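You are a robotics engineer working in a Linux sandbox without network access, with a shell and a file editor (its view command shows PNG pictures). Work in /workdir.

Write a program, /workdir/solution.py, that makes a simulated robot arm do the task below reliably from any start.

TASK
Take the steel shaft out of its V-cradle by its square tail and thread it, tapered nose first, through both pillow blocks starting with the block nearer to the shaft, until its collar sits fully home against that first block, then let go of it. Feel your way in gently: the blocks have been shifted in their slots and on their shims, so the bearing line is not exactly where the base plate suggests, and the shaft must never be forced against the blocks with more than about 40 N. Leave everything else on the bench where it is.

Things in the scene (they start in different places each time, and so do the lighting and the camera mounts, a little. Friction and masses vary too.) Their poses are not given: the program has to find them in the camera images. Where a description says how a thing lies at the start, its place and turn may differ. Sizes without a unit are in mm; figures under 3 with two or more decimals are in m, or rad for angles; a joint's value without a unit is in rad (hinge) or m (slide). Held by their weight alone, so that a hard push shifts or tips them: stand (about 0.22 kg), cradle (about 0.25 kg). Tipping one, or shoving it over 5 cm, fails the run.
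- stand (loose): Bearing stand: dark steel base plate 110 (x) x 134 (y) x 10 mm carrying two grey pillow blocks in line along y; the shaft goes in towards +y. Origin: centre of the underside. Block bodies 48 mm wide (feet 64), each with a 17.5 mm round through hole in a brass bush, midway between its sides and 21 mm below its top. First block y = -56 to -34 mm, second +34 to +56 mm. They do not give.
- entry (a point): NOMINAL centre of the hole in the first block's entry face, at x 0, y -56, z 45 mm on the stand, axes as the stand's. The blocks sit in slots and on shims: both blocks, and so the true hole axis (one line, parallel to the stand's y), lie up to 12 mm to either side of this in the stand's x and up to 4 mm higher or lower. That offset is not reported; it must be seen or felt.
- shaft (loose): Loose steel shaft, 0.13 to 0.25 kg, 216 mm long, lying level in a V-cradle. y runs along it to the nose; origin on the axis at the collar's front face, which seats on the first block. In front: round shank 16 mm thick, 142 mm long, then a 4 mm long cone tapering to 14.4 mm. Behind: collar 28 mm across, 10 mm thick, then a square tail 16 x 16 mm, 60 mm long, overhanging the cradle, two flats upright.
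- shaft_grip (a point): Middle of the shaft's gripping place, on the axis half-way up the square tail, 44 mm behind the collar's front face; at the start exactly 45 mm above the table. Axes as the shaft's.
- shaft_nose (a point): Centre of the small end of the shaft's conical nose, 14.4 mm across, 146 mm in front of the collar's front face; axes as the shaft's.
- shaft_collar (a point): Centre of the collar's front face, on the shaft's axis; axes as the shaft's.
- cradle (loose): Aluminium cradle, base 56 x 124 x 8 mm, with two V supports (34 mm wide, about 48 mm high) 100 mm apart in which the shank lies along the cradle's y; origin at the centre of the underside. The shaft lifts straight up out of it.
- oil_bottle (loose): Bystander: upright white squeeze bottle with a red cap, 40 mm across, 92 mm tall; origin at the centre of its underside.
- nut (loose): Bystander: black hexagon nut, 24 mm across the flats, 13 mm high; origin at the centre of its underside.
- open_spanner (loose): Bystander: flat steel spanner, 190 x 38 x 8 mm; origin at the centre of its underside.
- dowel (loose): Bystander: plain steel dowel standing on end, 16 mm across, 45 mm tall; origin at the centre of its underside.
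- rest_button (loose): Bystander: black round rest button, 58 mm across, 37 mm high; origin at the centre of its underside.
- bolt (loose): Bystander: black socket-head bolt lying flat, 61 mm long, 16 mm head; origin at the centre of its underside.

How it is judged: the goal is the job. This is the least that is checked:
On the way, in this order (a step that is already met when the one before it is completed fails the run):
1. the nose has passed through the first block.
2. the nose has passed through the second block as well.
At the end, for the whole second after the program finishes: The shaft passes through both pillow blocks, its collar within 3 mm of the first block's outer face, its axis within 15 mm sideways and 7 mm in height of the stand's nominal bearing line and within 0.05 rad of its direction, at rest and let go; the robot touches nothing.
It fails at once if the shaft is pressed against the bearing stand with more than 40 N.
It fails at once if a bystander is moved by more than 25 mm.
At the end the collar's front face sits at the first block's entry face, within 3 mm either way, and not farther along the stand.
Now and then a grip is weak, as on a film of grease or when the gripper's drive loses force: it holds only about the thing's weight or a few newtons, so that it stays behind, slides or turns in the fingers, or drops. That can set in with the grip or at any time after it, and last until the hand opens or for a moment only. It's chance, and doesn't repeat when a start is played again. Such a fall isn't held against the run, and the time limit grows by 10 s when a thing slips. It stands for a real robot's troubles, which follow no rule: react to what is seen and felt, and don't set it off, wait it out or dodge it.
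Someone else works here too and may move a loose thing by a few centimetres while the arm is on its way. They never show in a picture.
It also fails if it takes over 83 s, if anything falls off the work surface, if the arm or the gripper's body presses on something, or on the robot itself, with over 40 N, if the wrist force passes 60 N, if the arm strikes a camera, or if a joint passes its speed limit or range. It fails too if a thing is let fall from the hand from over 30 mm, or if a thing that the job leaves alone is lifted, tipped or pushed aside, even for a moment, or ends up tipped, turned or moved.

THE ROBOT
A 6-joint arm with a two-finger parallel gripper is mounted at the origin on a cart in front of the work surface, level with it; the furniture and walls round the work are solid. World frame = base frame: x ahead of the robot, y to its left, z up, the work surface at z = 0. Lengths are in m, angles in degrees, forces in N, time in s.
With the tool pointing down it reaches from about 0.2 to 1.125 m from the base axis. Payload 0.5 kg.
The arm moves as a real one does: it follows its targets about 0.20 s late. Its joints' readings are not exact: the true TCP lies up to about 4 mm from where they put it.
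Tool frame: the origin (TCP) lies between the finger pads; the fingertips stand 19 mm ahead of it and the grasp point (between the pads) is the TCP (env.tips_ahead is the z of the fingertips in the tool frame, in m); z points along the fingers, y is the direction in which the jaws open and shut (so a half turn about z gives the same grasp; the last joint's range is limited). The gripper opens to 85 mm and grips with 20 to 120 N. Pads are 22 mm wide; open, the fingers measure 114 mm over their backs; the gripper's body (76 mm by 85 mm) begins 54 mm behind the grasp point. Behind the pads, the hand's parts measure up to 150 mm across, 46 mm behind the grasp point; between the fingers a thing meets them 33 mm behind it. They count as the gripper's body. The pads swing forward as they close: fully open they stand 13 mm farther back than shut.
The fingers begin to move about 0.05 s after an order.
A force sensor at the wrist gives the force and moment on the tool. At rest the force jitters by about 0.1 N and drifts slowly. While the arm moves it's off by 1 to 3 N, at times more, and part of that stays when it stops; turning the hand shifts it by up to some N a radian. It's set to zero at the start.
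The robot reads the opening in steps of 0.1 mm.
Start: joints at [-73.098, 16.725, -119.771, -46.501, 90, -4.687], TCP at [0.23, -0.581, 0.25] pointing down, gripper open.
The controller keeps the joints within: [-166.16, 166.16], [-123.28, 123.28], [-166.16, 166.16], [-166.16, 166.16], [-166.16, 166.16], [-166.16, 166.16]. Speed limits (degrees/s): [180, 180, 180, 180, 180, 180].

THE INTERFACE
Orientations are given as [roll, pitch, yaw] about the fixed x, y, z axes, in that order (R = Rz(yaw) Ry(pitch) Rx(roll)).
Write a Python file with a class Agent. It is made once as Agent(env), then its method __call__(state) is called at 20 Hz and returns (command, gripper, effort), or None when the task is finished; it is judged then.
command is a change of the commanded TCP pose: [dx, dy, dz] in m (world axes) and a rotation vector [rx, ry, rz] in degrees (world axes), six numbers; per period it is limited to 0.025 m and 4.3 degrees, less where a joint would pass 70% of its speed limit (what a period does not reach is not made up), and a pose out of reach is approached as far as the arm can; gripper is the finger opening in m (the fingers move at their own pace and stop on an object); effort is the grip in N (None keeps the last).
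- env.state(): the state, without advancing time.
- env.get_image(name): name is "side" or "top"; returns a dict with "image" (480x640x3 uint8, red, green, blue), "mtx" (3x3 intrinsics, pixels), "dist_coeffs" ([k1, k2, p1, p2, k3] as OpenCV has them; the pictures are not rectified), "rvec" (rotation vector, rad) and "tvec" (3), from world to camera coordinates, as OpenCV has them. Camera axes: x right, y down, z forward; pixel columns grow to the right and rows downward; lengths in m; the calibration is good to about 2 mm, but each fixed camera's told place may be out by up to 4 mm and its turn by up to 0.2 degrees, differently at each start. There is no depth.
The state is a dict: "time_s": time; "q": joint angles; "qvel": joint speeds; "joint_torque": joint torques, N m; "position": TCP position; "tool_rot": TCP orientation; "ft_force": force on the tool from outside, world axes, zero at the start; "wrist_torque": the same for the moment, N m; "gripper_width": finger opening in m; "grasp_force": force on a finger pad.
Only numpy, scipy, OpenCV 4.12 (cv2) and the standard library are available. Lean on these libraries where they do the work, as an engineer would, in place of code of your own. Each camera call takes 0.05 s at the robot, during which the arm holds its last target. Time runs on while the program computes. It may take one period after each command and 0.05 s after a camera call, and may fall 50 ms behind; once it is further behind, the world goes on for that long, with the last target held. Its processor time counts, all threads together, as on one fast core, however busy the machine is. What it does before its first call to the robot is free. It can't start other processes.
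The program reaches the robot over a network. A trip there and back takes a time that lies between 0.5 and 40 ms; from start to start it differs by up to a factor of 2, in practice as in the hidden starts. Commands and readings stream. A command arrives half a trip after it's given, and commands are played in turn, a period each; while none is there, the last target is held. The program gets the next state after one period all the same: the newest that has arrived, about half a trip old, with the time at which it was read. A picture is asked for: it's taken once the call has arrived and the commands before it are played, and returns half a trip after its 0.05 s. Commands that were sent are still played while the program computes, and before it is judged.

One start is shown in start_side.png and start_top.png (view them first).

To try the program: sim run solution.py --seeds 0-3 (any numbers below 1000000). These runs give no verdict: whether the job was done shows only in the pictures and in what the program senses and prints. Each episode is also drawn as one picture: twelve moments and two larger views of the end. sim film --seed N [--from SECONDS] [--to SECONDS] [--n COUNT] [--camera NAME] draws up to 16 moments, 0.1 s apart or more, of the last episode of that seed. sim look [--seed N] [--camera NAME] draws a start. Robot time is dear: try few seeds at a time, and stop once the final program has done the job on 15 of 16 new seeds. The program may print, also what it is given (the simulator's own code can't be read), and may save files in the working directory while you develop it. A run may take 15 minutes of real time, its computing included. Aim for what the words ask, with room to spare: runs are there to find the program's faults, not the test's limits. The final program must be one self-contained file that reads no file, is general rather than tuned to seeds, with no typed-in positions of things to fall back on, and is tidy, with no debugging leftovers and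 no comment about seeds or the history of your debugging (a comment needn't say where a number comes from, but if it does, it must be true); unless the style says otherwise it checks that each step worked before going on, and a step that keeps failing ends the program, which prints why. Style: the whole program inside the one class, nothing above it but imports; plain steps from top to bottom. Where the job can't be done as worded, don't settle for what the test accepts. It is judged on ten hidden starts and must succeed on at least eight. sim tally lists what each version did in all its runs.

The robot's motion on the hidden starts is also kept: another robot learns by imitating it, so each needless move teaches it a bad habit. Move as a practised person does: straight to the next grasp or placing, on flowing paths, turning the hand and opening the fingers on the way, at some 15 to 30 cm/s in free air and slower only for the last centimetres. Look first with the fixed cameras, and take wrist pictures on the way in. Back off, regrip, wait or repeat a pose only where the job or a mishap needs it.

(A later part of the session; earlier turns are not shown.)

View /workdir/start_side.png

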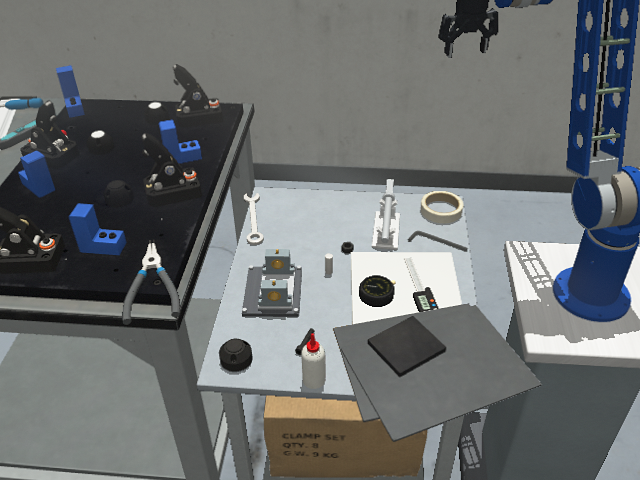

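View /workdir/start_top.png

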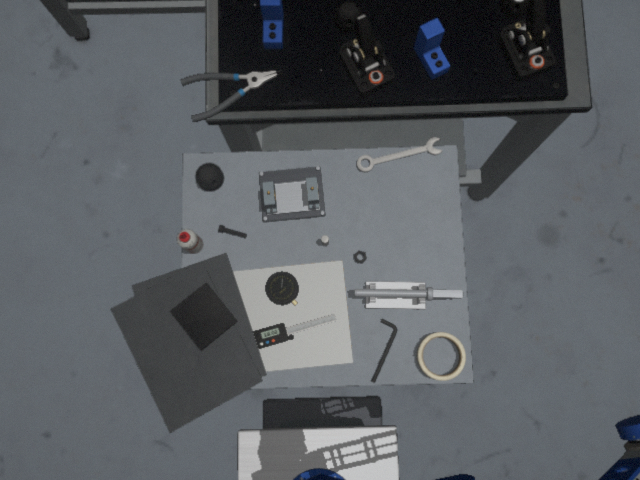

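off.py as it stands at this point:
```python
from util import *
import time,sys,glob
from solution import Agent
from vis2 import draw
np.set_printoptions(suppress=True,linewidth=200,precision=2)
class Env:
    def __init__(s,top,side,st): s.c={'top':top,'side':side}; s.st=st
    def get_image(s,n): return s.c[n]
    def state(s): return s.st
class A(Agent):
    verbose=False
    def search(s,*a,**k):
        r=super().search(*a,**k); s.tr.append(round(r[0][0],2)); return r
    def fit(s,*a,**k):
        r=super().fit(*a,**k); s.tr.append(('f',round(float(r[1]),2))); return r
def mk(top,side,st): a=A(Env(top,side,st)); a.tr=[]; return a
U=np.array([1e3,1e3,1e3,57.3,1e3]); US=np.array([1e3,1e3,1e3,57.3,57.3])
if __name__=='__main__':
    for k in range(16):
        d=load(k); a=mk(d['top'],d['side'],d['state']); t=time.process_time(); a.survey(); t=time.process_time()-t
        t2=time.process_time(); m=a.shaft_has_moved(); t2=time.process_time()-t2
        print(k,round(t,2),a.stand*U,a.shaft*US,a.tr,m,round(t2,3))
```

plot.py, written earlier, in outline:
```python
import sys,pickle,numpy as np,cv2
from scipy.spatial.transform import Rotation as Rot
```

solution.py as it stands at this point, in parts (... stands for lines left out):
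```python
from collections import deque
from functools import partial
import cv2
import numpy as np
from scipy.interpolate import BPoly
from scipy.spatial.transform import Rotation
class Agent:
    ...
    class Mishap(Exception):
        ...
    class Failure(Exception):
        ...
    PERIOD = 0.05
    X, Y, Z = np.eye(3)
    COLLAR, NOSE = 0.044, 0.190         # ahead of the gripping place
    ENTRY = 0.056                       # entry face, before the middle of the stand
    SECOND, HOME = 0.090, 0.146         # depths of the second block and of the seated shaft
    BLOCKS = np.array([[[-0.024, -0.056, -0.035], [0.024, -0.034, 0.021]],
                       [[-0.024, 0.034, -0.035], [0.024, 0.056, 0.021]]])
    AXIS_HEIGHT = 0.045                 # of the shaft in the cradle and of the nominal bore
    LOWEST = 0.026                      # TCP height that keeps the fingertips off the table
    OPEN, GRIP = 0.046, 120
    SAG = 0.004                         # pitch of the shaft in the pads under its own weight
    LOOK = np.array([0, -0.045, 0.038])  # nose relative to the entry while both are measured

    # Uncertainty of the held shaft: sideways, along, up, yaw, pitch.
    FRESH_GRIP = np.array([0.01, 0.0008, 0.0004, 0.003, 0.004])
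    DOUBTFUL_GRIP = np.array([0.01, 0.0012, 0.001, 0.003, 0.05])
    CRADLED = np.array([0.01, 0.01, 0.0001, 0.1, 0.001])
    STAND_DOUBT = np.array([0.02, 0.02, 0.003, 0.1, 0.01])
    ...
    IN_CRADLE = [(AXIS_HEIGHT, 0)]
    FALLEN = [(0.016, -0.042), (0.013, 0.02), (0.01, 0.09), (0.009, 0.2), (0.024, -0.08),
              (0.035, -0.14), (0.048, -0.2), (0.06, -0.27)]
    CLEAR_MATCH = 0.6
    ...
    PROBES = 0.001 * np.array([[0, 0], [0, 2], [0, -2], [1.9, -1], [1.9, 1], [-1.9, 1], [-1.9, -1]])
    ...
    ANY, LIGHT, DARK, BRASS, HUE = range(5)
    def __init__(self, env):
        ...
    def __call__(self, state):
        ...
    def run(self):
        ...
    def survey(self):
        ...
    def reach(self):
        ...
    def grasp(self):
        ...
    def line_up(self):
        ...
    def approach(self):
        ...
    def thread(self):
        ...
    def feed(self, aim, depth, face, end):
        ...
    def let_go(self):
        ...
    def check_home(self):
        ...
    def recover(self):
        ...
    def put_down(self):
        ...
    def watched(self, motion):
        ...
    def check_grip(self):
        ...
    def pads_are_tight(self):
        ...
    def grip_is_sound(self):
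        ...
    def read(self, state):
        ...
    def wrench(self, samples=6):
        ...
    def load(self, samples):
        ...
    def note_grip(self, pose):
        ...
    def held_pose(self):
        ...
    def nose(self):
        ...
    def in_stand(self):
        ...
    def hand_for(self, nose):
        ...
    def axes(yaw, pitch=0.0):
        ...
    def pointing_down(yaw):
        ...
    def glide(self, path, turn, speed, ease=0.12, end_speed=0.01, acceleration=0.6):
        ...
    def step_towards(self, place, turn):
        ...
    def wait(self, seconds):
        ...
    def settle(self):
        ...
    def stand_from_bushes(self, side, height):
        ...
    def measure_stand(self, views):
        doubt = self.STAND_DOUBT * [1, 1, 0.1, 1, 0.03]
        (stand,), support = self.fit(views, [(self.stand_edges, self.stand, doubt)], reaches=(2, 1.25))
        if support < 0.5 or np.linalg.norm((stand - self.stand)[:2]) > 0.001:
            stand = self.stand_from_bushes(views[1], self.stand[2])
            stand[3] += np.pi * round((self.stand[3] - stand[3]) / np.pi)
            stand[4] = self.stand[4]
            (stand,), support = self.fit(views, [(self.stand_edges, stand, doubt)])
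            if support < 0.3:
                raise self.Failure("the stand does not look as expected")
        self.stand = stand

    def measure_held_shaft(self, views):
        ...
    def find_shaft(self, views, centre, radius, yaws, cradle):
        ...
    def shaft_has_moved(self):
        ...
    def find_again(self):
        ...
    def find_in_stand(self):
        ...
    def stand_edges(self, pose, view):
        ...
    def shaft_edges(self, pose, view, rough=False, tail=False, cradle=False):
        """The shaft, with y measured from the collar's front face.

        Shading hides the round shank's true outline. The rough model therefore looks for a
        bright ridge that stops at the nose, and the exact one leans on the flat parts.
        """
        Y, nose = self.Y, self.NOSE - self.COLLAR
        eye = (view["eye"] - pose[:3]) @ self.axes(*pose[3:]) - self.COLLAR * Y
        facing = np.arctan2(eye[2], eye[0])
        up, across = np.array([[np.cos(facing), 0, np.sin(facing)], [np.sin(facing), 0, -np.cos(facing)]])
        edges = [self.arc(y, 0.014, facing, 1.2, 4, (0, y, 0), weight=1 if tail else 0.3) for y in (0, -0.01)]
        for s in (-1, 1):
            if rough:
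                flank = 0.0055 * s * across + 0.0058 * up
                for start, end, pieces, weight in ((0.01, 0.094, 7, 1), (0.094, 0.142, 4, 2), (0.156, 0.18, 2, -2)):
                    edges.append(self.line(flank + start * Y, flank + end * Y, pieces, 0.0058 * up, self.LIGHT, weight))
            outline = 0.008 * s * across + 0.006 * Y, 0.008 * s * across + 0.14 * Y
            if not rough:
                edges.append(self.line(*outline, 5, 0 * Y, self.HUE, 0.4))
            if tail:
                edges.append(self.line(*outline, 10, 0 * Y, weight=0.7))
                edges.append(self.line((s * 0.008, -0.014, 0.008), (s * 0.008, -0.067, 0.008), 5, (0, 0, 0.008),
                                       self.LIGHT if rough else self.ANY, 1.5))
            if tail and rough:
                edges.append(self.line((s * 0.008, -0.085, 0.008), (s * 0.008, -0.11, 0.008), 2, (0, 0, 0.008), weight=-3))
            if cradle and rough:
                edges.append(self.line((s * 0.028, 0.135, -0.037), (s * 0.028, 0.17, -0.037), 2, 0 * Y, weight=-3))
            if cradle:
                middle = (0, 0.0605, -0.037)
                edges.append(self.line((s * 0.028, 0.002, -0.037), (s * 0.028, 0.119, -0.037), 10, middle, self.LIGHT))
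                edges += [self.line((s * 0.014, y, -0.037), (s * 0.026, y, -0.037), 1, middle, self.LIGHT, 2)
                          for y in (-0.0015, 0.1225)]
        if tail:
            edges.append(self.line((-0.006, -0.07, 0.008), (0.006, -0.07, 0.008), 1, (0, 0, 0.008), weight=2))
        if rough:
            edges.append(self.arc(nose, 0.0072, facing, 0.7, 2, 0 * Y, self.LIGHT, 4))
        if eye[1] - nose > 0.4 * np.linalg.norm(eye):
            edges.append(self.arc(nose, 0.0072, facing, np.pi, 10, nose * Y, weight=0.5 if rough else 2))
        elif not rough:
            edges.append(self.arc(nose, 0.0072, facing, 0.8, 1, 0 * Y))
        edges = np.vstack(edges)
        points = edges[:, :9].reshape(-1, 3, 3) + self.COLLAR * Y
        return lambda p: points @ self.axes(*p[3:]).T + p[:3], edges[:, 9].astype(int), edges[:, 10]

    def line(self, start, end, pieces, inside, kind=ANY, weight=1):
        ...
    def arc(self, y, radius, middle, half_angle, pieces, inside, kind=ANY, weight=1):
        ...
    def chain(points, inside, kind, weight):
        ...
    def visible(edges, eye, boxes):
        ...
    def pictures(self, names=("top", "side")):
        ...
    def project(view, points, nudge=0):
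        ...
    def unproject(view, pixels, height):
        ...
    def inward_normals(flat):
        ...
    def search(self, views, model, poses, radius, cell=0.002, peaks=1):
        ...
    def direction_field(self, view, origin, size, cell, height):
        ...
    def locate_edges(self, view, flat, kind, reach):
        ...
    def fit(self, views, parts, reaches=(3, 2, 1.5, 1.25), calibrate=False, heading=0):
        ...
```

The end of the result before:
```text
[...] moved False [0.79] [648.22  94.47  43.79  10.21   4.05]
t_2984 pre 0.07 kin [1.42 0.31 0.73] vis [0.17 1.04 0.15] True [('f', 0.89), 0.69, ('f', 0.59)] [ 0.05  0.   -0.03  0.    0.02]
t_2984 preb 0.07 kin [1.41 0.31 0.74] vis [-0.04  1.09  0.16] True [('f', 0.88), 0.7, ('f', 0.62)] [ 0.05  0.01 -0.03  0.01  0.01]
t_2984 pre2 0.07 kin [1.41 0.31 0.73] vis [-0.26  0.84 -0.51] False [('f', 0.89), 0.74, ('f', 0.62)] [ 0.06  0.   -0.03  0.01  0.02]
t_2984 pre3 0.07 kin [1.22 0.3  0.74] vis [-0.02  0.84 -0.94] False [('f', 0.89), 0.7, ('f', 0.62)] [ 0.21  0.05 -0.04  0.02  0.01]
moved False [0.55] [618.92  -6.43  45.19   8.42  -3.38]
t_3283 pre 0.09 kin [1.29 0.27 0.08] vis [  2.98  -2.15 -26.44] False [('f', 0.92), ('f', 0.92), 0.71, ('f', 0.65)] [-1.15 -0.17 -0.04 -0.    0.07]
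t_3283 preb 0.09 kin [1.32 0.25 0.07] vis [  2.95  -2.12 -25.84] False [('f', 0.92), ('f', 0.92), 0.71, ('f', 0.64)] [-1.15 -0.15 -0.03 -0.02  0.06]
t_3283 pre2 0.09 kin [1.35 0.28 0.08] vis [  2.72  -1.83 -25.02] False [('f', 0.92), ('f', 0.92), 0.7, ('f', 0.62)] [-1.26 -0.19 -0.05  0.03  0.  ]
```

```bash
cd /workdir; cat > off5.py <<'E'
from off import *
for f in ['logs/e_1622651834.pkl']+sorted(glob.glob('logs/t_*'))[1::2]:
    log,pics,notes=pickle.load(open(f,'rb')); a=mk(*pics[0][1],pics[0][2]); a.survey(); print(f)
    for tag,c,st in pics[:9]:
        a.env=Env(*c,st); V=a.pictures(); o=[]
        for v,v0 in zip(V,a.first_views):
            (p,),_=a.fit([v],[(a.stand_edges,a.stand,a.STAND_DOUBT*[1,1,.001,1,.001])],reaches=(2,1.25)); o.append(((p-a.stand)*U)[[0,1,3]])
            box=(slice(0,110),slice(220,580)) if v is V[0] else (slice(80,330),slice(0,170))
            o.append(np.array(cv2.phaseCorrelate(v0['rgb'][box][...,1].copy(),v['rgb'][box][...,1].copy())[0]))
            o.append(float(np.abs(v['tvec']-v0['tvec']).max()))
        print(f'{tag:7}',round(st['time_s'],1),*o)
E
OMP_NUM_THREADS=1 python3 off5.py
```

```text
logs/e_1622651834.pkl
start   0.1 [ 0.02  0.03 -0.06] [0. 0.] 0.0 [ 0.01 -0.04  0.06] [0. 0.] 0.0
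hover   2.8 [-0.14  0.05 -0.1 ] [ 0.03 -0.01] 0.0 [-0.15 -0.01  0.04] [0.01 0.01] 0.0
down    4.2 [-0.17  0.1  -0.08] [-0.02 -0.01] 0.0 [-0.22 -0.03  0.05] [ 0.01 -0.  ] 0.0
closed  6.2 [-0.23  0.1  -0.07] [ 0.   -0.01] 0.0 [-0.36 -0.01  0.02] [0.01 0.  ] 0.0
lifted  7.8 [-0.3   0.13 -0.09] [ 0.   -0.01] 0.0 [-0.48  0.04 -0.  ] [0. 0.] 0.0
pre     10.3 [-0.44  0.12 -0.09] [ 0.02 -0.  ] 0.0 [-0.61  0.06 -0.01] [0.01 0.  ] 0.0
pre2    11.7 [-0.53  0.15 -0.04] [ 0.   -0.01] 0.0 [-0.69  0.07  0.  ] [0. 0.] 0.0
pre3    12.9 [-0.56  0.18 -0.01] [-0.02 -0.  ] 0.0 [-0.73  0.08  0.02] [0.02 0.01] 0.0
in      15.3 [-0.68  0.22 -0.06] [ 0.   -0.03] 0.0 [-0.82  0.07 -0.04] [0. 0.] 0.0
logs/t_262576906453.pkl
start   0.1 [-0.01  0.02 -0.03] [0. 0.] 0.0 [ 0.03 -0.04  0.03] [0. 0.] 0.0
hover   2.4 [ 0.07 -0.01  0.02] [-0.   -0.02] 0.0 [ 0.16 -0.02  0.09] [ 0. -0.] 0.0
down    3.8 [ 0.18 -0.02 -0.03] [-0.02  0.01] 0.0 [ 0.21 -0.04  0.08] [-0.01 -0.01] 0.0
closed  5.2 [ 0.21 -0.02  0.02] [0.01 0.  ] 0.0 [ 0.28 -0.05  0.06] [0.01 0.  ] 0.0
lifted  6.6 [ 0.22 -0.   -0.02] [ 0.01 -0.01] 0.0 [ 0.32 -0.09  0.05] [-0.  0.] 0.0
pre     9.0 [ 0.4  -0.05 -0.01] [ 0.02 -0.03] 0.0 [ 0.42 -0.11  0.06] [0.01 0.  ] 0.0
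preb    9.1 [ 0.36 -0.05 -0.02] [ 0.01 -0.04] 0.0 [ 0.42 -0.1   0.05] [ 0.   -0.01] 0.0
pre2    10.3 [ 0.4  -0.06 -0.02] [-0.01 -0.  ] 0.0 [ 0.45 -0.09  0.05] [-0.  0.] 0.0
pre3    18.7 [ 0.95 -0.18  0.  ] [-0.03  0.  ] 0.0 [ 1.02 -0.19  0.06] [ 0. -0.] 0.0
logs/t_265326869790.pkl
start   0.1 [ 0.09  0.04 -0.1 ] [0. 0.] 0.0 [-0.04 -0.04  0.06] [0. 0.] 0.0
hover   2.6 [-0.02  0.   -0.11] [0.02 0.01] 0.0 [-0.14 -0.06  0.12] [ 0.   -0.01] 0.0
down    4.0 [-0.07  0.   -0.08] [0.05 0.02] 0.0 [-0.2  -0.06  0.12] [-0.01 -0.01] 0.0
closed  5.4 [-0.13  0.02 -0.12] [0.02 0.01] 0.0 [-0.27 -0.06  0.1 ] [-0.   -0.01] 0.0
lifted  6.8 [-0.18 -0.   -0.14] [0.03 0.01] 0.0 [-0.35 -0.06  0.11] [ 0. -0.] 0.0
pre     9.4 [-0.27 -0.03 -0.1 ] [ 0.03 -0.  ] 0.0 [-0.47 -0.05  0.1 ] [-0.   -0.01] 0.0
preb    9.5 [-0.28 -0.03 -0.08] [-0.01  0.  ] 0.0 [-0.48 -0.06  0.09] [-0.   -0.01] 0.0
pre2    10.7 [-0.37 -0.04 -0.09] [0.03 0.  ] 0.0 [-0.5  -0.07  0.16] [ 0.   -0.01] 0.0
pre3    18.8 [-0.43 -0.04 -0.11] [ 0.04 -0.03] 0.0 [-0.55 -0.06  0.17] [-0.01 -0.01] 0.0
logs/t_328380667650.pkl
start   0.1 [ 0.01  0.06 -0.03] [0. 0.] 0.0 [ 0.01 -0.1   0.04] [0. 0.] 0.0
hover   2.5 [-0.31  0.   -0.02] [ 0.   -0.01] 0.0 [-0.24 -0.13  0.01] [0.01 0.01] 0.0
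down    3.9 [-0.5  -0.01 -0.01] [0.01 0.  ] 0.0 [-0.43 -0.19 -0.02] [-0.01  0.  ] 0.0
closed  5.3 [-0.66 -0.04 -0.01] [-0.02  0.01] 0.0 [-0.6  -0.16 -0.07] [0. 0.] 0.0
lifted  6.7 [-0.85 -0.05 -0.04] [-0.    0.01] 0.0 [-0.78 -0.22 -0.04] [-0.    0.01] 0.0
pre     9.2 [-1.18 -0.13  0.03] [-0.01  0.02] 0.0 [-1.06 -0.17  0.01] [0. 0.] 0.0
preb    9.3 [-1.17 -0.12 -0.03] [-0.  0.] 0.0 [-1.07 -0.17  0.01] [-0.01  0.  ] 0.0
pre2    10.4 [-1.3  -0.17  0.03] [0.02 0.01] 0.0 [-1.23 -0.19  0.03] [-0.01  0.  ] 0.0
pre3    16.3 [-1.01 -0.06 -0.04] [ 0.01 -0.01] 0.0 [-0.95 -0.14 -0.01] [-0.    0.01] 0.0
```

```bash
cd /workdir; sed -i 's/SAG = 0.004 /SAG = 0.006 /; s/(stand - self.stand)\[:2\]) > 0.001:/(stand - self.stand)[:2]) > 0.002:/; s/self.HUE, 0.4))/self.HUE, 0.25))/' solution.py
cat > harness.py <<'E'

import pickle,time,traceback
Base=Agent
FAULT=None
class EnvTap:
    def __init__(s,env,a): s.env=env; s.a=a
    def get_image(s,n):
        c=s.env.get_image(n); s.a.pics.append((s.a.phase,n,c,s.a.state['time_s'])); return c
    def state(s):
        st=s.env.state(); s.a.pic_states.append((len(s.a.pics),st)); return s.a.fake(st)
class Agent(Base):
    def __init__(s,env):
        s.log=[]; s.pics=[]; s.pic_states=[]; s.phase='survey'; s.ev=[]; s.f0=None; s.fdone=False; s.active=False; s.tg=None
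        super().__init__(EnvTap(env,s)); np.set_printoptions(suppress=True,precision=2,linewidth=200)
    def say(s,*a): print(f"   [{s.state['time_s']:.1f}]",*a)
    def fake(s,st):
        if s.active and FAULT.get('grease',True): st=dict(st,grasp_force=117.,gripper_width=s.wfake if st['gripper_width']>.011 else st['gripper_width'])
        return st
    def measure_held_shaft(s,V):
        k=s.nose(); s.ev.append(('held',len(s.pics),dict(stand=s.stand.copy(),in_hand=s.in_hand.copy(),unseen_yaw=s.unseen_yaw,doubt=s.doubt,swung=s.swung,state=s.state,corrections={a:b.copy() for a,b in s.corrections.items()})))
        super().measure_held_shaft(V); s.say('held: corr',(s.nose()-k)*1e3,'pitch',round(np.degrees(s.held_pose()[4]),2),'fresh',s.doubt is s.FRESH_GRIP,'weight',round(s.weight,3),'load',round(s.load(4),3))
    def find_in_stand(s):
        d=super().find_in_stand(); s.say('seen depth',round(d*1e3,1),'stand moved',(s.stand-s.stand0)[[0,1,3]]*[1e3,1e3,57.3]); return d
    def find_again(s):
        super().find_again(); s.say('found',s.lies,s.shaft*[1e3,1e3,1e3,57.3,57.3])
    def survey(s):
        super().survey(); s.stand0=s.stand.copy()
    def feed(s,aim,depth,face,end):
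        i=len(s.log); r=yield from super().feed(aim,depth,face,end)
        F=np.array([l[1]['ft_force'] for l in s.log[i:]]+[s.state['ft_force']])-s.free[:3]
        s.say('feed',face,r[0],'nose',s.nose()*1e3,'aim',aim*1e3,'Fmax',np.abs(F@s.axes(s.stand[3])).max(0)); return r
    def __call__(s,st):
        try: r=super().__call__(s.fake(st))
        except Exception: traceback.print_exc(); print(traceback.format_exc()); r=None
        g=s.steps; names=[]
        while getattr(g,'gi_yieldfrom',None) is not None: g=g.gi_yieldfrom; names.append(g.__name__)
        s.phase='/'.join(n for n in names[:2] if n not in('glide','watched','wait')) or 'end'
        s.log.append((s.phase,st,s.goal.copy(),s.goal_turn.as_rotvec(),s.opening,s.nose() if s.holding else None,(s.load(1),s.usual_load) if s.holding and s.weight else None))
        if r is None:
            name=f'logs/r_{time.time_ns()%10**12}.pkl'; pickle.dump((s.log,s.pics,s.pic_states,s.ev),open(name,'wb')); print('  ',name); return None
        if FAULT and not s.fdone:
            if s.holding and s.tg is None: s.tg=st['time_s']
            if s.f0 is None and s.holding and FAULT['when'](s,st): s.f0=st['time_s']; s.active=True; s.wfake=st['gripper_width']; s.say('FAULT on')
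            if s.active and (st['time_s']-s.f0>FAULT['for'] or s.opening>.02): s.active=False; s.fdone=True; s.say('FAULT off')
            if s.active: return r[0],FAULT['width'],20
        return r
E
cat > mk.sh <<'E'
cat solution.py harness.py > dev.py; [ -n "$1" ] && echo "FAULT=$1" >> dev.py; true
E
bash mk.sh; sim run dev.py --seeds 20-23
```

```text
seed 20: ran (26.52 s, 0.97 s of it while the program computed)
  peaks (forces smoothed over 0.04 s; joint_speed as a share of its limit): {'wrist_N': 19.61, 'joint_speed': 0.29}; upsets: ['stand was moved 26 mm at 6.7 s']
  printed:
       [6.0] held: corr [-0.54  0.48 -0.02] pitch -0.01 fresh True weight 0.189 load 0.201
       [8.8] feed 0 False nose [0.2  6.59 0.03] aim [0. 0. 0.] Fmax [0.73 1.06 1.62]
    9.5 s: the shaft binds.
       [12.9] held: corr [ 0.81 -0.01 -0.01] pitch 0.01 fresh False weight 0.189 load 0.197
       [14.3] held: corr [-0.66  0.45  0.99] pitch 0.27 fresh False weight 0.189 load 0.194
       [17.1] feed 0 True nose [0.88 2.27 0.28] aim [0. 0. 0.] Fmax [1.09 7.11 1.42]
    17.1 s: the nose met the block; feeling for the hole.
       [19.4] feed 0 False nose [0.11 6.14 1.89] aim [0. 0. 2.] Fmax [0.87 1.07 0.87]
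       [21.9] feed 0.09 False nose [ 0.19 96.16  1.93] aim [0. 0. 2.] Fmax [1.14 1.48 1.14]
       [23.8] feed 0.146 True nose [  0.87 146.92   1.1 ] aim [0. 0. 2.] Fmax [1.41 8.64 2.05]
       [25.1] seen depth 147.0 stand moved [-20.62  17.93   1.06]
    Done: the shaft is home.
       logs/r_634018862274.pkl
seed 21: ran (21.83 s, 1.03 s of it while the program computed)
  peaks (forces smoothed over 0.04 s; joint_speed as a share of its limit): {'wrist_N': 9.09, 'joint_speed': 0.23}
  printed:
    3.8 s: the grip has weakened.
       [7.0] found cradle [ 423.41 -351.64   44.99   -0.15    0.  ]
       [11.9] held: corr [-1.1   0.43 -0.43] pitch -0.1 fresh True weight 0.193 load 0.164
       [14.8] feed 0 False nose [ 0.    6.34 -0.08] aim [0. 0. 0.] Fmax [0.7  1.38 0.78]
       [17.4] feed 0.09 False nose [ 0.05 96.5   0.07] aim [0. 0. 0.] Fmax [1.78 1.28 0.98]
       [19.1] feed 0.146 True nose [  0.86 145.51  -0.12] aim [0.18 0.   0.27] Fmax [3.87 8.32 4.56]
       [20.4] seen depth 149.5 stand moved [ 0.56 -0.05  0.08]
    Done: the shaft is home.
       logs/r_632874152655.pkl
seed 22: ran (15.68 s, 0.72 s of it while the program computed)
  peaks (forces smoothed over 0.04 s; joint_speed as a share of its limit): {'wrist_N': 9.42, 'joint_speed': 0.18}
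  printed:
       [6.0] held: corr [-0.06 -0.05 -0.22] pitch -0.05 fresh True weight 0.108 load 0.132
       [8.6] feed 0 False nose [-0.17  6.16 -0.2 ] aim [0. 0. 0.] Fmax [0.96 1.15 1.28]
       [11.2] feed 0.09 False nose [-0.27 96.5  -0.26] aim [0.08 0.   0.  ] Fmax [2.67 1.48 0.94]
       [13.0] feed 0.146 True nose [  0.36 146.23  -0.64] aim [0.11 0.   0.  ] Fmax [2.72 8.03 1.67]
       [14.3] seen depth 146.1 stand moved [-0.85  0.13 -0.06]
    Done: the shaft is home.
       logs/r_626065256935.pkl
seed 23: stopped at 83.00 s: out of time (83.0 s, 1.84 s of it while the program computed)
  peaks (forces smoothed over 0.04 s; joint_speed as a share of its limit): {'wrist_N': 23.25, 'joint_speed': 0.21}; upsets: ['stand was moved 27 mm at 13.7 s']
  printed:
    4.0 s: the grip has weakened.
       [7.4] found cradle [ 472.49 -303.64   45.01    3.91    0.01]
       [12.2] held: corr [  2.56  -0.4  -13.55] pitch -4.06 fresh False weight 0.198 load 0.178
       [13.2] held: corr [-0.72 -0.48 -0.98] pitch -0.26 fresh False weight 0.198 load 0.258
       [15.2] feed 0 False nose [-0.08  6.34 -0.55] aim [0. 0. 0.] Fmax [0.6  1.42 1.11]
    16.0 s: the shaft binds.
       [19.5] held: corr [ 0.36 -0.27  0.43] pitch 0.12 fresh False weight 0.198 load 0.253
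       [20.8] held: corr [1.41 0.38 0.71] pitch 0.24 fresh False weight 0.198 load 0.251
       [22.8] feed 0 True nose [ 0.51  0.9  -1.53] aim [0. 0. 0.] Fmax [1.42 8.37 1.49]
    22.8 s: the nose met the block; feeling for the hole.
       [25.2] feed 0 True nose [0.92 0.93 0.85] aim [0. 0. 2.] Fmax [ 0.94 10.7   0.53]
    25.2 s: the nose met the block; feeling for the hole.
       [27.5] feed 0 True nose [ 0.77  1.16 -4.06] aim [ 0.  0. -2.] Fmax [ 0.85 10.31  0.69]
    27.5 s: the nose met the block; feeling for the hole.
       [30.5] feed 0 True nose [ 2.76  1.16 -1.99] aim [ 1.9  0.  -1. ] Fmax [ 1.04 10.03  0.51]
    30.5 s: the nose met the block; feeling for the hole.
       [32.7] feed 0 True nose [ 3.52  1.12 -0.39] aim [1.9 0.  1. ] Fmax [ 0.98 10.86  0.72]
    32.7 s: the nose met the block; feeling for the hole.
       [34.9] feed 0 True nose [-1.49  1.12  0.02] aim [-1.9  0.   1. ] Fmax [ 0.83 10.03  0.55]
    34.9 s: the nose met the block; feeling for the hole.
       [37.4] feed 0 True nose [-0.51  1.3  -2.69] aim [-1.9  0.  -1. ] Fmax [ 0.75 10.86  0.74]
    37.4 s: the nose met the block; feeling for the hole.
    38.0 s: the nose does not find the hole.
       [41.1] held: corr [-1.86 -0.21  5.15] pitch 1.48 fresh False weight 0.198 load 0.246
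       [42.4] held: corr [ 0.63  0.1  -5.02] pitch -1.57 fresh False weight 0.198 load 0.225
       [44.4] feed 0 True nose [ 0.61  0.93 -0.88] aim [0. 0. 0.] Fmax [0.98 8.72 0.93]
    44.4 s: the nose met the block; feeling for the hole.
       [46.8] feed 0 True nose [0.88 1.   0.28] aim [0. 0. 2.] Fmax [ 0.98 11.97  1.08]
    46.8 s: the nose met the block; feeling for the hole.
       [49.4] feed 0 True nose [ 0.33  1.21 -3.73] aim [ 0.  0. -2.] Fmax [ 0.81 10.3   1.04]
    49.4 s: the nose met the block; feeling for the hole.
       [52.5] feed 0 True nose [ 2.98  1.18 -1.84] aim [ 1.9  0.  -1. ] Fmax [ 0.91 10.34  0.86]
    52.5 s: the nose met the block; feeling for the hole.
       [54.7] feed 0 True nose [ 2.84  1.2  -0.73] aim [1.9 0.  1. ] Fmax [ 1.19 11.7   0.86]
    54.7 s: the nose met the block; feeling for the hole.
       [56.8] feed 0 True nose [-1.1   1.21 -0.32] aim [-1.9  0.   1. ] Fmax [ 0.57 11.03  0.87]
    56.8 s: the nose met the block; feeling for the hole.
       [59.2] feed 0 True nose [-0.95  1.37 -3.16] aim [-1.9  0.  -1. ] Fmax [ 0.57 11.87  0.96]
    59.2 s: the nose met the block; feeling for the hole.
    59.8 s: the nose does not find the hole.
       [62.8] held: corr [-2.3  -0.56 12.69] pitch 3.79 fresh False weight 0.198 load 0.25
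       [64.1] held: corr [  2.47   0.3  -12.34] pitch -3.71 fresh False weight 0.198 load 0.184
       [65.1] held: corr [ 0.19 -0.28 -1.12] pitch -0.3 fresh False weight 0.198 load 0.254
       [67.1] feed 0 True nose [ 0.6   1.23 -1.18] aim [0. 0. 0.] Fmax [1.54 8.54 1.23]
    67.1 s: the nose met the block; feeling for the hole.
       [69.5] feed 0 True nose [1.01 1.25 0.43] aim [0. 0. 2.] Fmax [ 1.36 10.73  0.85]
    69.5 s: the nose met the block; feeling for the hole.
       [71.7] feed 0 True nose [ 0.79  1.45 -3.37] aim [ 0.  0. -2.] Fmax [1.16 9.09 1.03]
    71.7 s: the nose met the block; feeling for the hole.
       [74.8] feed 0 True nose [ 2.69  1.45 -2.02] aim [ 1.9  0.  -1. ] Fmax [1.09 9.71 0.55]
    74.8 s: the nose met the block; feeling for the hole.
       [78.0] feed 0 True nose [3.33 1.45 0.19] aim [1.9 0.  1. ] Fmax [ 1.15 10.58  0.82]
    78.0 s: the nose met the block; feeling for the hole.
       [80.6] feed 0 True nose [-0.89  1.53 -0.46] aim [-1.9  0.   1. ] Fmax [ 1.11 11.54  0.65]
    80.6 s: the nose met the block; feeling for the hole.
seed 20 drawn, picture: /workdir/pics/film_27_20.png
seed 21 drawn, picture: /workdir/pics/film_27_21.png
seed 22 drawn, picture: /workdir/pics/film_27_22.png
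seed 23 drawn, picture: /workdir/pics/film_27_23.png
4 run
```

```bash
cd /workdir; cat > rplot.py <<'E'
import sys,pickle,numpy as np
from plot import plot
log=pickle.load(open(sys.argv[1],'rb'))[0]
if len(sys.argv)>2: log=[l for l in log if float(sys.argv[2])<=l[1]['time_s']<=float(sys.argv[3])]
g=lambda k:np.array([l[1][k] for l in log]); t=g('time_s')
marks=[(t[i],log[i][0]) for i in range(len(log)) if i==0 or log[i][0]!=log[i-1][0]]
N=np.array([l[5] if l[5] is not None else [0,0,0] for l in log])*1e3; Ld=np.array([l[6] or (0,0) for l in log])
v=np.gradient(g('position'),t,axis=0)
plot(t,[('vel',np.c_[v,np.linalg.norm(v,axis=1)]),('F',g('ft_force').clip(-12,12)),('M',g('wrist_torque').clip(-.8,.8)),('nose xz',N[:,[0,2]].clip(-3,3)),('depth',N[:,1].clip(-60,200)),('load',Ld.clip(-.2,.5)),('width, force',np.c_[(g('gripper_width')*1e3).clip(0,20),g('grasp_force')/10])],marks,'p.png',H=170)
E
python3 rplot.py logs/r_634018862274.pkl; python3 - <<'E'
import pickle,numpy as np
np.set_printoptions(suppress=True,precision=2,linewidth=200)
log=pickle.load(open('/workdir/logs/r_632874152655.pkl','rb'))[0]
for l in log:
    st=l[1]
    if 3.1<st['time_s']<4.9: print(l[0],round(st['time_s'],2),st['ft_force'],st['wrist_torque'],round(st['gripper_width']*1e3,2),round(st['grasp_force'],1),round(st['position'][2]*1e3,1))
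log=pickle.load(open('/workdir/logs/r_634018862274.pkl','rb'))[0]
for l in log:
    if 6.4<l[1]['time_s']<7: print(l[1]['time_s'],l[5]*1e3)
E
```

View /workdir/p.png

View /workdir/pics/film_27_23.png

```text
grasp 3.12 [-0.27 -0.2  -0.22] [ 0.02  0.   -0.02] 46.05 0.0 48.9
grasp 3.17 [ 0.51 -0.55 -0.25] [ 0.02 -0.02 -0.01] 46.05 0.0 47.9
grasp 3.23 [ 0.1  -0.08 -0.15] [ 0.    0.01 -0.02] 41.77 0.0 47.3
grasp 3.27 [ 0.63 -0.32  0.26] [ 0.02 -0.   -0.01] 36.89 0.0 46.9
grasp 3.33 [ 0.03 -0.49 -0.01] [ 0.01 -0.   -0.  ] 31.89 0.0 46.7
grasp 3.38 [-0.04 -0.32  0.06] [ 0.01  0.01 -0.01] 26.77 0.0 46.5
grasp 3.42 [ 0.11 -0.29 -0.14] [ 0.01  0.01 -0.01] 21.78 0.0 46.4
grasp 3.48 [ 0.31 -0.06 -0.  ] [ 0.01 -0.   -0.02] 16.78 0.0 46.4
grasp 3.52 [-0.59  0.97  3.06] [0.28 0.13 0.01] 13.8 117.3 46.5
grasp 3.58 [-0.3   0.79  3.24] [0.34 0.12 0.02] 13.8 117.1 46.5
grasp 3.62 [-0.65  0.83  2.99] [ 0.34  0.13 -0.  ] 13.8 117.1 46.5
grasp 3.67 [ 0.33 -0.14  0.93] [ 0.07 -0.   -0.02] 13.8 116.7 46.4
line_up 3.73 [ 0.74 -0.24  0.29] [-0.04 -0.08 -0.05] 14.28 90.0 46.4
recover 3.77 [ 0.23 -0.51 -0.12] [-0.01 -0.05 -0.03] 15.71 15.2 46.4
recover 3.83 [ 0.56 -0.42 -0.07] [ 0.01 -0.04 -0.04] 15.95 5.7 46.4
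recover 3.88 [ 0.28 -0.17 -0.03] [-0.01 -0.04 -0.05] 15.95 5.0 46.4
recover 3.92 [ 0.21 -0.4  -0.02] [-0.01 -0.02 -0.05] 15.95 4.9 46.4
recover 3.98 [ 1.24 -0.18  1.45] [-0.03 -0.22 -0.06] 15.95 4.9 46.3
recover 4.03 [ 1.62 -0.58  0.88] [-0.05 -0.32 -0.09] 15.95 4.8 45.9
recover 4.08 [ 1.8  -0.86  0.86] [-0.05 -0.29 -0.09] 15.95 4.9 45.7
recover 4.12 [ 1.32 -0.9  -0.22] [-0.05 -0.24 -0.11] 15.95 4.9 45.7
recover/put_down 4.17 [ 1.42 -0.17 -0.26] [ 0.02 -0.25 -0.08] 15.95 4.9 46.0
recover/put_down 4.22 [ 1.69  0.1  -1.1 ] [ 0.04 -0.2  -0.2 ] 14.99 52.7 46.6
recover/put_down 4.28 [ 1.36 -0.14 -1.36] [-0.04 -0.14 -0.13] 14.99 52.7 47.0
recover/put_down 4.33 [ 0.78  0.01 -1.77] [-0.12 -0.09 -0.05] 14.99 52.6 47.4
recover/put_down 4.38 [ 0.48 -0.12 -1.55] [-0.13 -0.06 -0.06] 14.99 52.6 47.5
recover/put_down 4.42 [ 0.59  0.24 -1.43] [-0.13 -0.06 -0.05] 14.99 52.6 47.5
recover/put_down 4.47 [ 0.49 -0.46 -2.01] [-0.13 -0.06 -0.06] 14.99 52.6 47.5
recover/put_down 4.53 [ 0.48 -0.76 -1.73] [-0.12 -0.03 -0.02] 14.99 52.6 47.6
recover/put_down 4.58 [ 0.22 -0.1  -1.73] [-0.14 -0.01 -0.01] 14.99 52.6 47.8
recover/put_down 4.62 [ 0.09  0.03 -2.04] [-0.14 -0.   -0.  ] 14.99 52.6 48.0
recover/put_down 4.67 [ 0.19 -0.18 -1.79] [-0.16 -0.01  0.  ] 14.99 52.6 48.2
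recover/let_go 4.72 [ 0.05  0.15 -1.99] [-0.15  0.   -0.  ] 14.99 52.6 48.3
recover/let_go 4.78 [ 0.19 -0.12 -1.86] [-0.17  0.   -0.  ] 14.99 52.6 48.4
recover/let_go 4.83 [ 0.13 -0.27  0.17] [-0. -0.  0.] 19.75 0.0 48.6
recover/let_go 4.88 [-0.09  0.3  -0.28] [ 0.01  0.02 -0.02] 27.13 0.0 48.6
6.4083 [ -0.15 -44.33  31.81]
6.4583 [  0.59 -43.97  28.02]
6.5083 [  1.53 -43.3   23.52]
6.5583 [  2.55 -42.24  18.72]
6.6083 [  2.78 -40.2   13.82]
6.6583 [  2.31 -37.15   9.3 ]
6.7083 [  1.66 -33.36   5.66]
6.7583 [  1.07 -29.25   3.1 ]
6.8083 [  0.71 -25.27   1.6 ]
6.8583 [  0.53 -21.88   0.78]
6.9083 [  0.45 -19.03   0.31]
6.9583 [  0.36 -16.37  -0.1 ]
```

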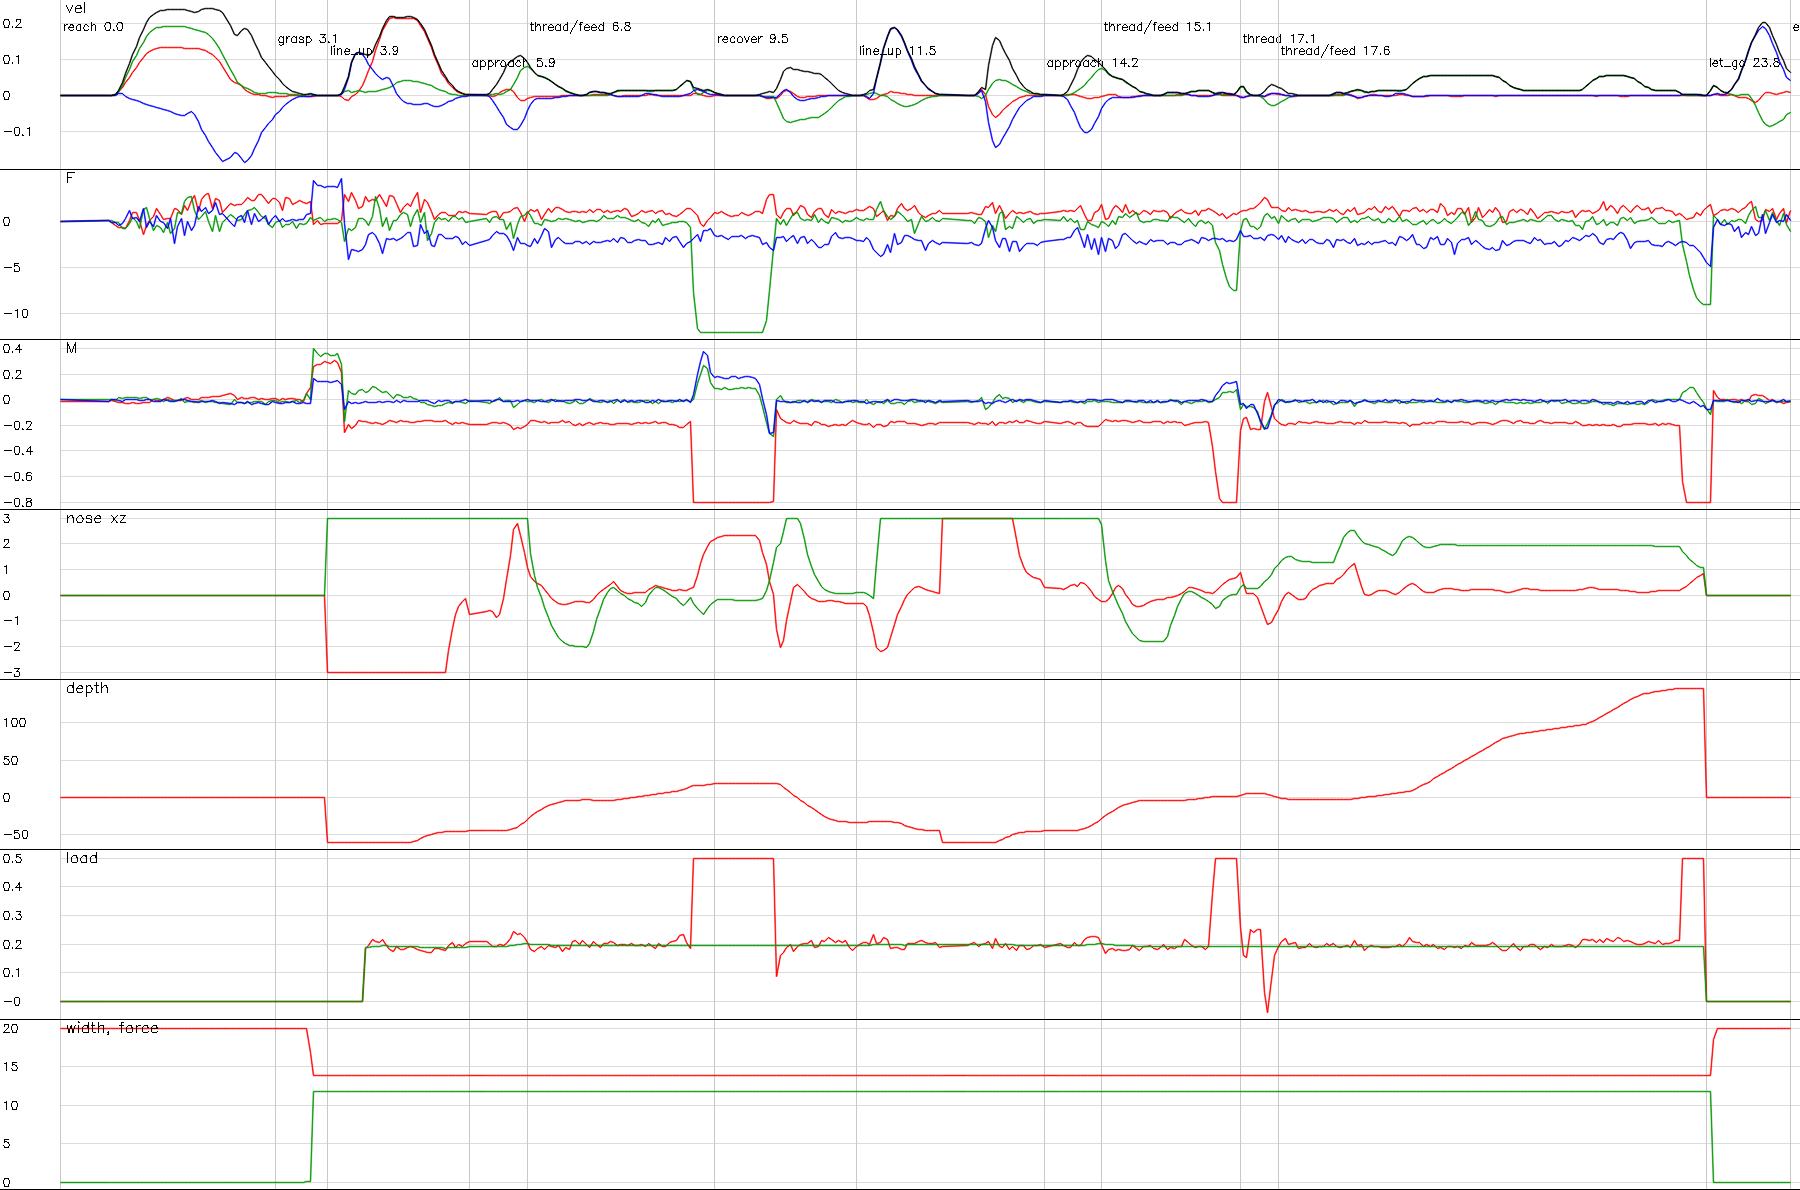

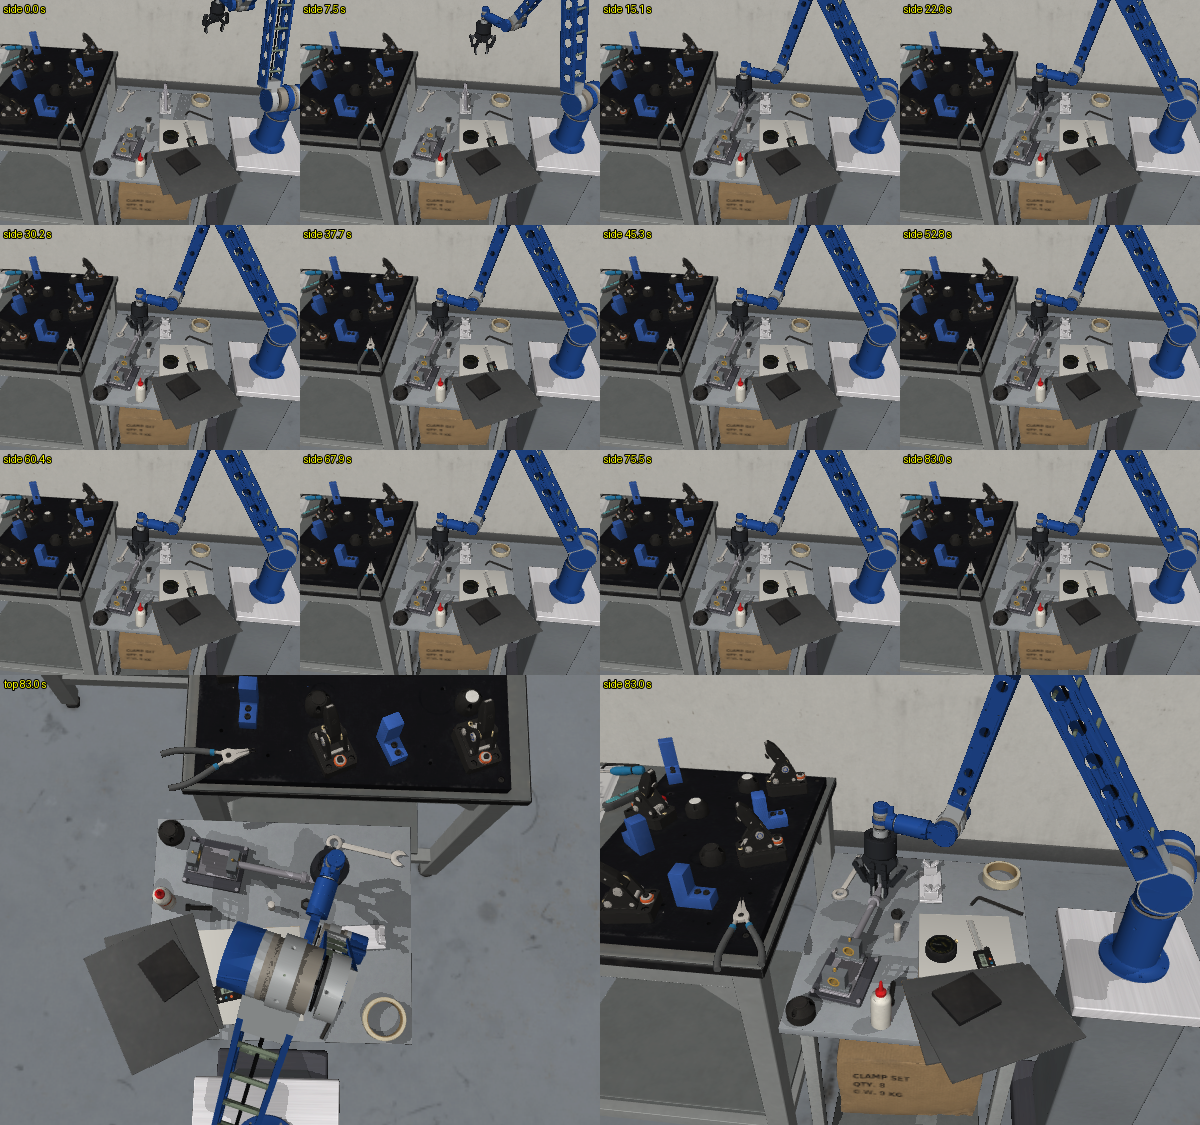

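```bash
cd /workdir; sed -i "s/^        if r is None:/        if st['time_s']>STOP: r=None; s.say('harness stop')\n        if r is None:/; s/^FAULT=None/FAULT=None; STOP=81/" harness.py; bash mk.sh "None; STOP=6.6"; sim run dev.py --seeds 23-30 | grep -v drawn
cat > held.py <<'E'
from off import *
from functools import partial
def cases(pattern='logs/r_*'):
    for f in sorted(glob.glob(pattern),key=lambda f:__import__('os').path.getmtime(f)):
        log,pics,ps,ev=pickle.load(open(f,'rb'))
        for j,(_,n,d) in enumerate(ev):
            a=mk(pics[0][2],pics[1][2],d['state']); a.corrections={k:v.copy() for k,v in d['corrections'].items()}; a.first_views=a.pictures()
            a.env=Env(pics[n-2][2],pics[n-1][2],d['state'])
            for k in ('stand','in_hand','unseen_yaw','doubt','swung'): setattr(a,k,d[k])
            yield f,j,a,a.pictures()
if __name__=='__main__':
    ims=[]
    for f,j,a,V in cases():
        if j: continue
        p0=a.held_pose(); k=a.nose(); a.measure_held_shaft(V); p=a.held_pose(); print(f,(a.nose()-k)*1e3,a.tr); N=p0[:3]+.185*a.axes(*p0[3:])[:,1]
        ims.append(np.vstack([draw(a,V[0],[],N,20,4),draw(a,V[1],[],N,20,4),draw(a,V[1],[(a.shaft_edges,p)],N,20,4)]))
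    ims=ims[-24:]; ims+=[0*ims[0]]*(-len(ims)%12)
    cv2.imwrite('z.png',np.vstack([np.hstack(ims[i:i+12]) for i in range(0,len(ims),12)]))
E
python3 held.py
```

View /workdir/z.png

```text
seed 23: ran (7.94 s, 0.64 s of it while the program computed)
  peaks (forces smoothed over 0.04 s; joint_speed as a share of its limit): {'wrist_N': 4.36, 'joint_speed': 0.22}
  printed:
       [6.0] held: corr [  2.34   0.43 -12.82] pitch -3.82 fresh False weight 0.202 load 0.188
       [6.6] harness stop
       logs/r_764979934335.pkl
seed 24: ran (7.92 s, 0.63 s of it while the program computed)
  peaks (forces smoothed over 0.04 s; joint_speed as a share of its limit): {'wrist_N': 4.29, 'joint_speed': 0.22}
  printed:
       [6.2] held: corr [-1.5  -0.15 -0.17] pitch -0.04 fresh True weight 0.116 load 0.117
       [6.6] harness stop
       logs/r_767870320752.pkl
seed 25: ran (7.92 s, 0.62 s of it while the program computed)
  peaks (forces smoothed over 0.04 s; joint_speed as a share of its limit): {'wrist_N': 3.58, 'joint_speed': 0.31}
  printed:
       [6.2] held: corr [-1.24  0.98 -0.23] pitch -0.06 fresh True weight 0.121 load 0.11
       [6.6] harness stop
       logs/r_767946740287.pkl
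seed 26: ran (7.94 s, 0.65 s of it while the program computed)
  peaks (forces smoothed over 0.04 s; joint_speed as a share of its limit): {'wrist_N': 4.75, 'joint_speed': 0.27}
  printed:
       [6.4] held: corr [-1.18  0.57 -0.35] pitch -0.09 fresh True weight 0.179 load 0.162
       [6.6] harness stop
       logs/r_767679998576.pkl
seed 27: ran (7.96 s, 0.6 s of it while the program computed)
  peaks (forces smoothed over 0.04 s; joint_speed as a share of its limit): {'wrist_N': 5.02, 'joint_speed': 0.26}; upsets: ['stand was moved 32 mm at 6.5 s']
  printed:
       [6.0] held: corr [-1.38  0.33 -0.3 ] pitch -0.08 fresh True weight 0.145 load 0.128
       [6.7] harness stop
       logs/r_777946743909.pkl
seed 28: ran (7.92 s, 0.53 s of it while the program computed)
  peaks (forces smoothed over 0.04 s; joint_speed as a share of its limit): {'wrist_N': 11.1, 'joint_speed': 0.25}
  printed:
    3.9 s: the grip has weakened.
       [6.6] harness stop
       logs/r_779419887353.pkl
seed 29: ran (7.94 s, 0.62 s of it while the program computed)
  peaks (forces smoothed over 0.04 s; joint_speed as a share of its limit): {'wrist_N': 3.99, 'joint_speed': 0.27}
  printed:
       [6.0] held: corr [-1.24  0.24 -0.13] pitch -0.04 fresh True weight 0.101 load 0.108
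       [6.6] harness stop
       logs/r_781340575007.pkl
seed 30: ran (7.94 s, 0.62 s of it while the program computed)
  peaks (forces smoothed over 0.04 s; joint_speed as a share of its limit): {'wrist_N': 5.17, 'joint_speed': 0.25}
  printed:
       [6.2] held: corr [  3.    -2.07 -15.42] pitch -4.68 fresh False weight 0.187 load 0.207
       [6.6] harness stop
       logs/r_781289057400.pkl
8 run
logs/r_626065256935.pkl [-0.06 -0.05 -0.22] [0.85, ('f', 0.74)]
logs/r_632874152655.pkl [-1.1   0.43 -0.43] [0.64, ('f', 0.73)]
logs/r_634018862274.pkl [-0.54  0.48 -0.02] [0.67, ('f', 0.55)]
logs/r_764979934335.pkl [  2.34   0.43 -12.82] [0.76, ('f', 0.45)]
logs/r_767679998576.pkl [-1.18  0.57 -0.35] [0.87, ('f', 0.73)]
logs/r_767870320752.pkl [-1.5  -0.15 -0.17] [0.85, ('f', 0.8)]
logs/r_767946740287.pkl [-1.24  0.98 -0.23] [0.8, ('f', 0.78)]
logs/r_777946743909.pkl [-1.38  0.33 -0.3 ] [0.83, ('f', 0.72)]
logs/r_781289057400.pkl [  3.    -2.07 -15.42] [0.53, ('f', 0.43)]
logs/r_781340575007.pkl [-1.24  0.24 -0.13] [0.87, ('f', 0.59)]
```

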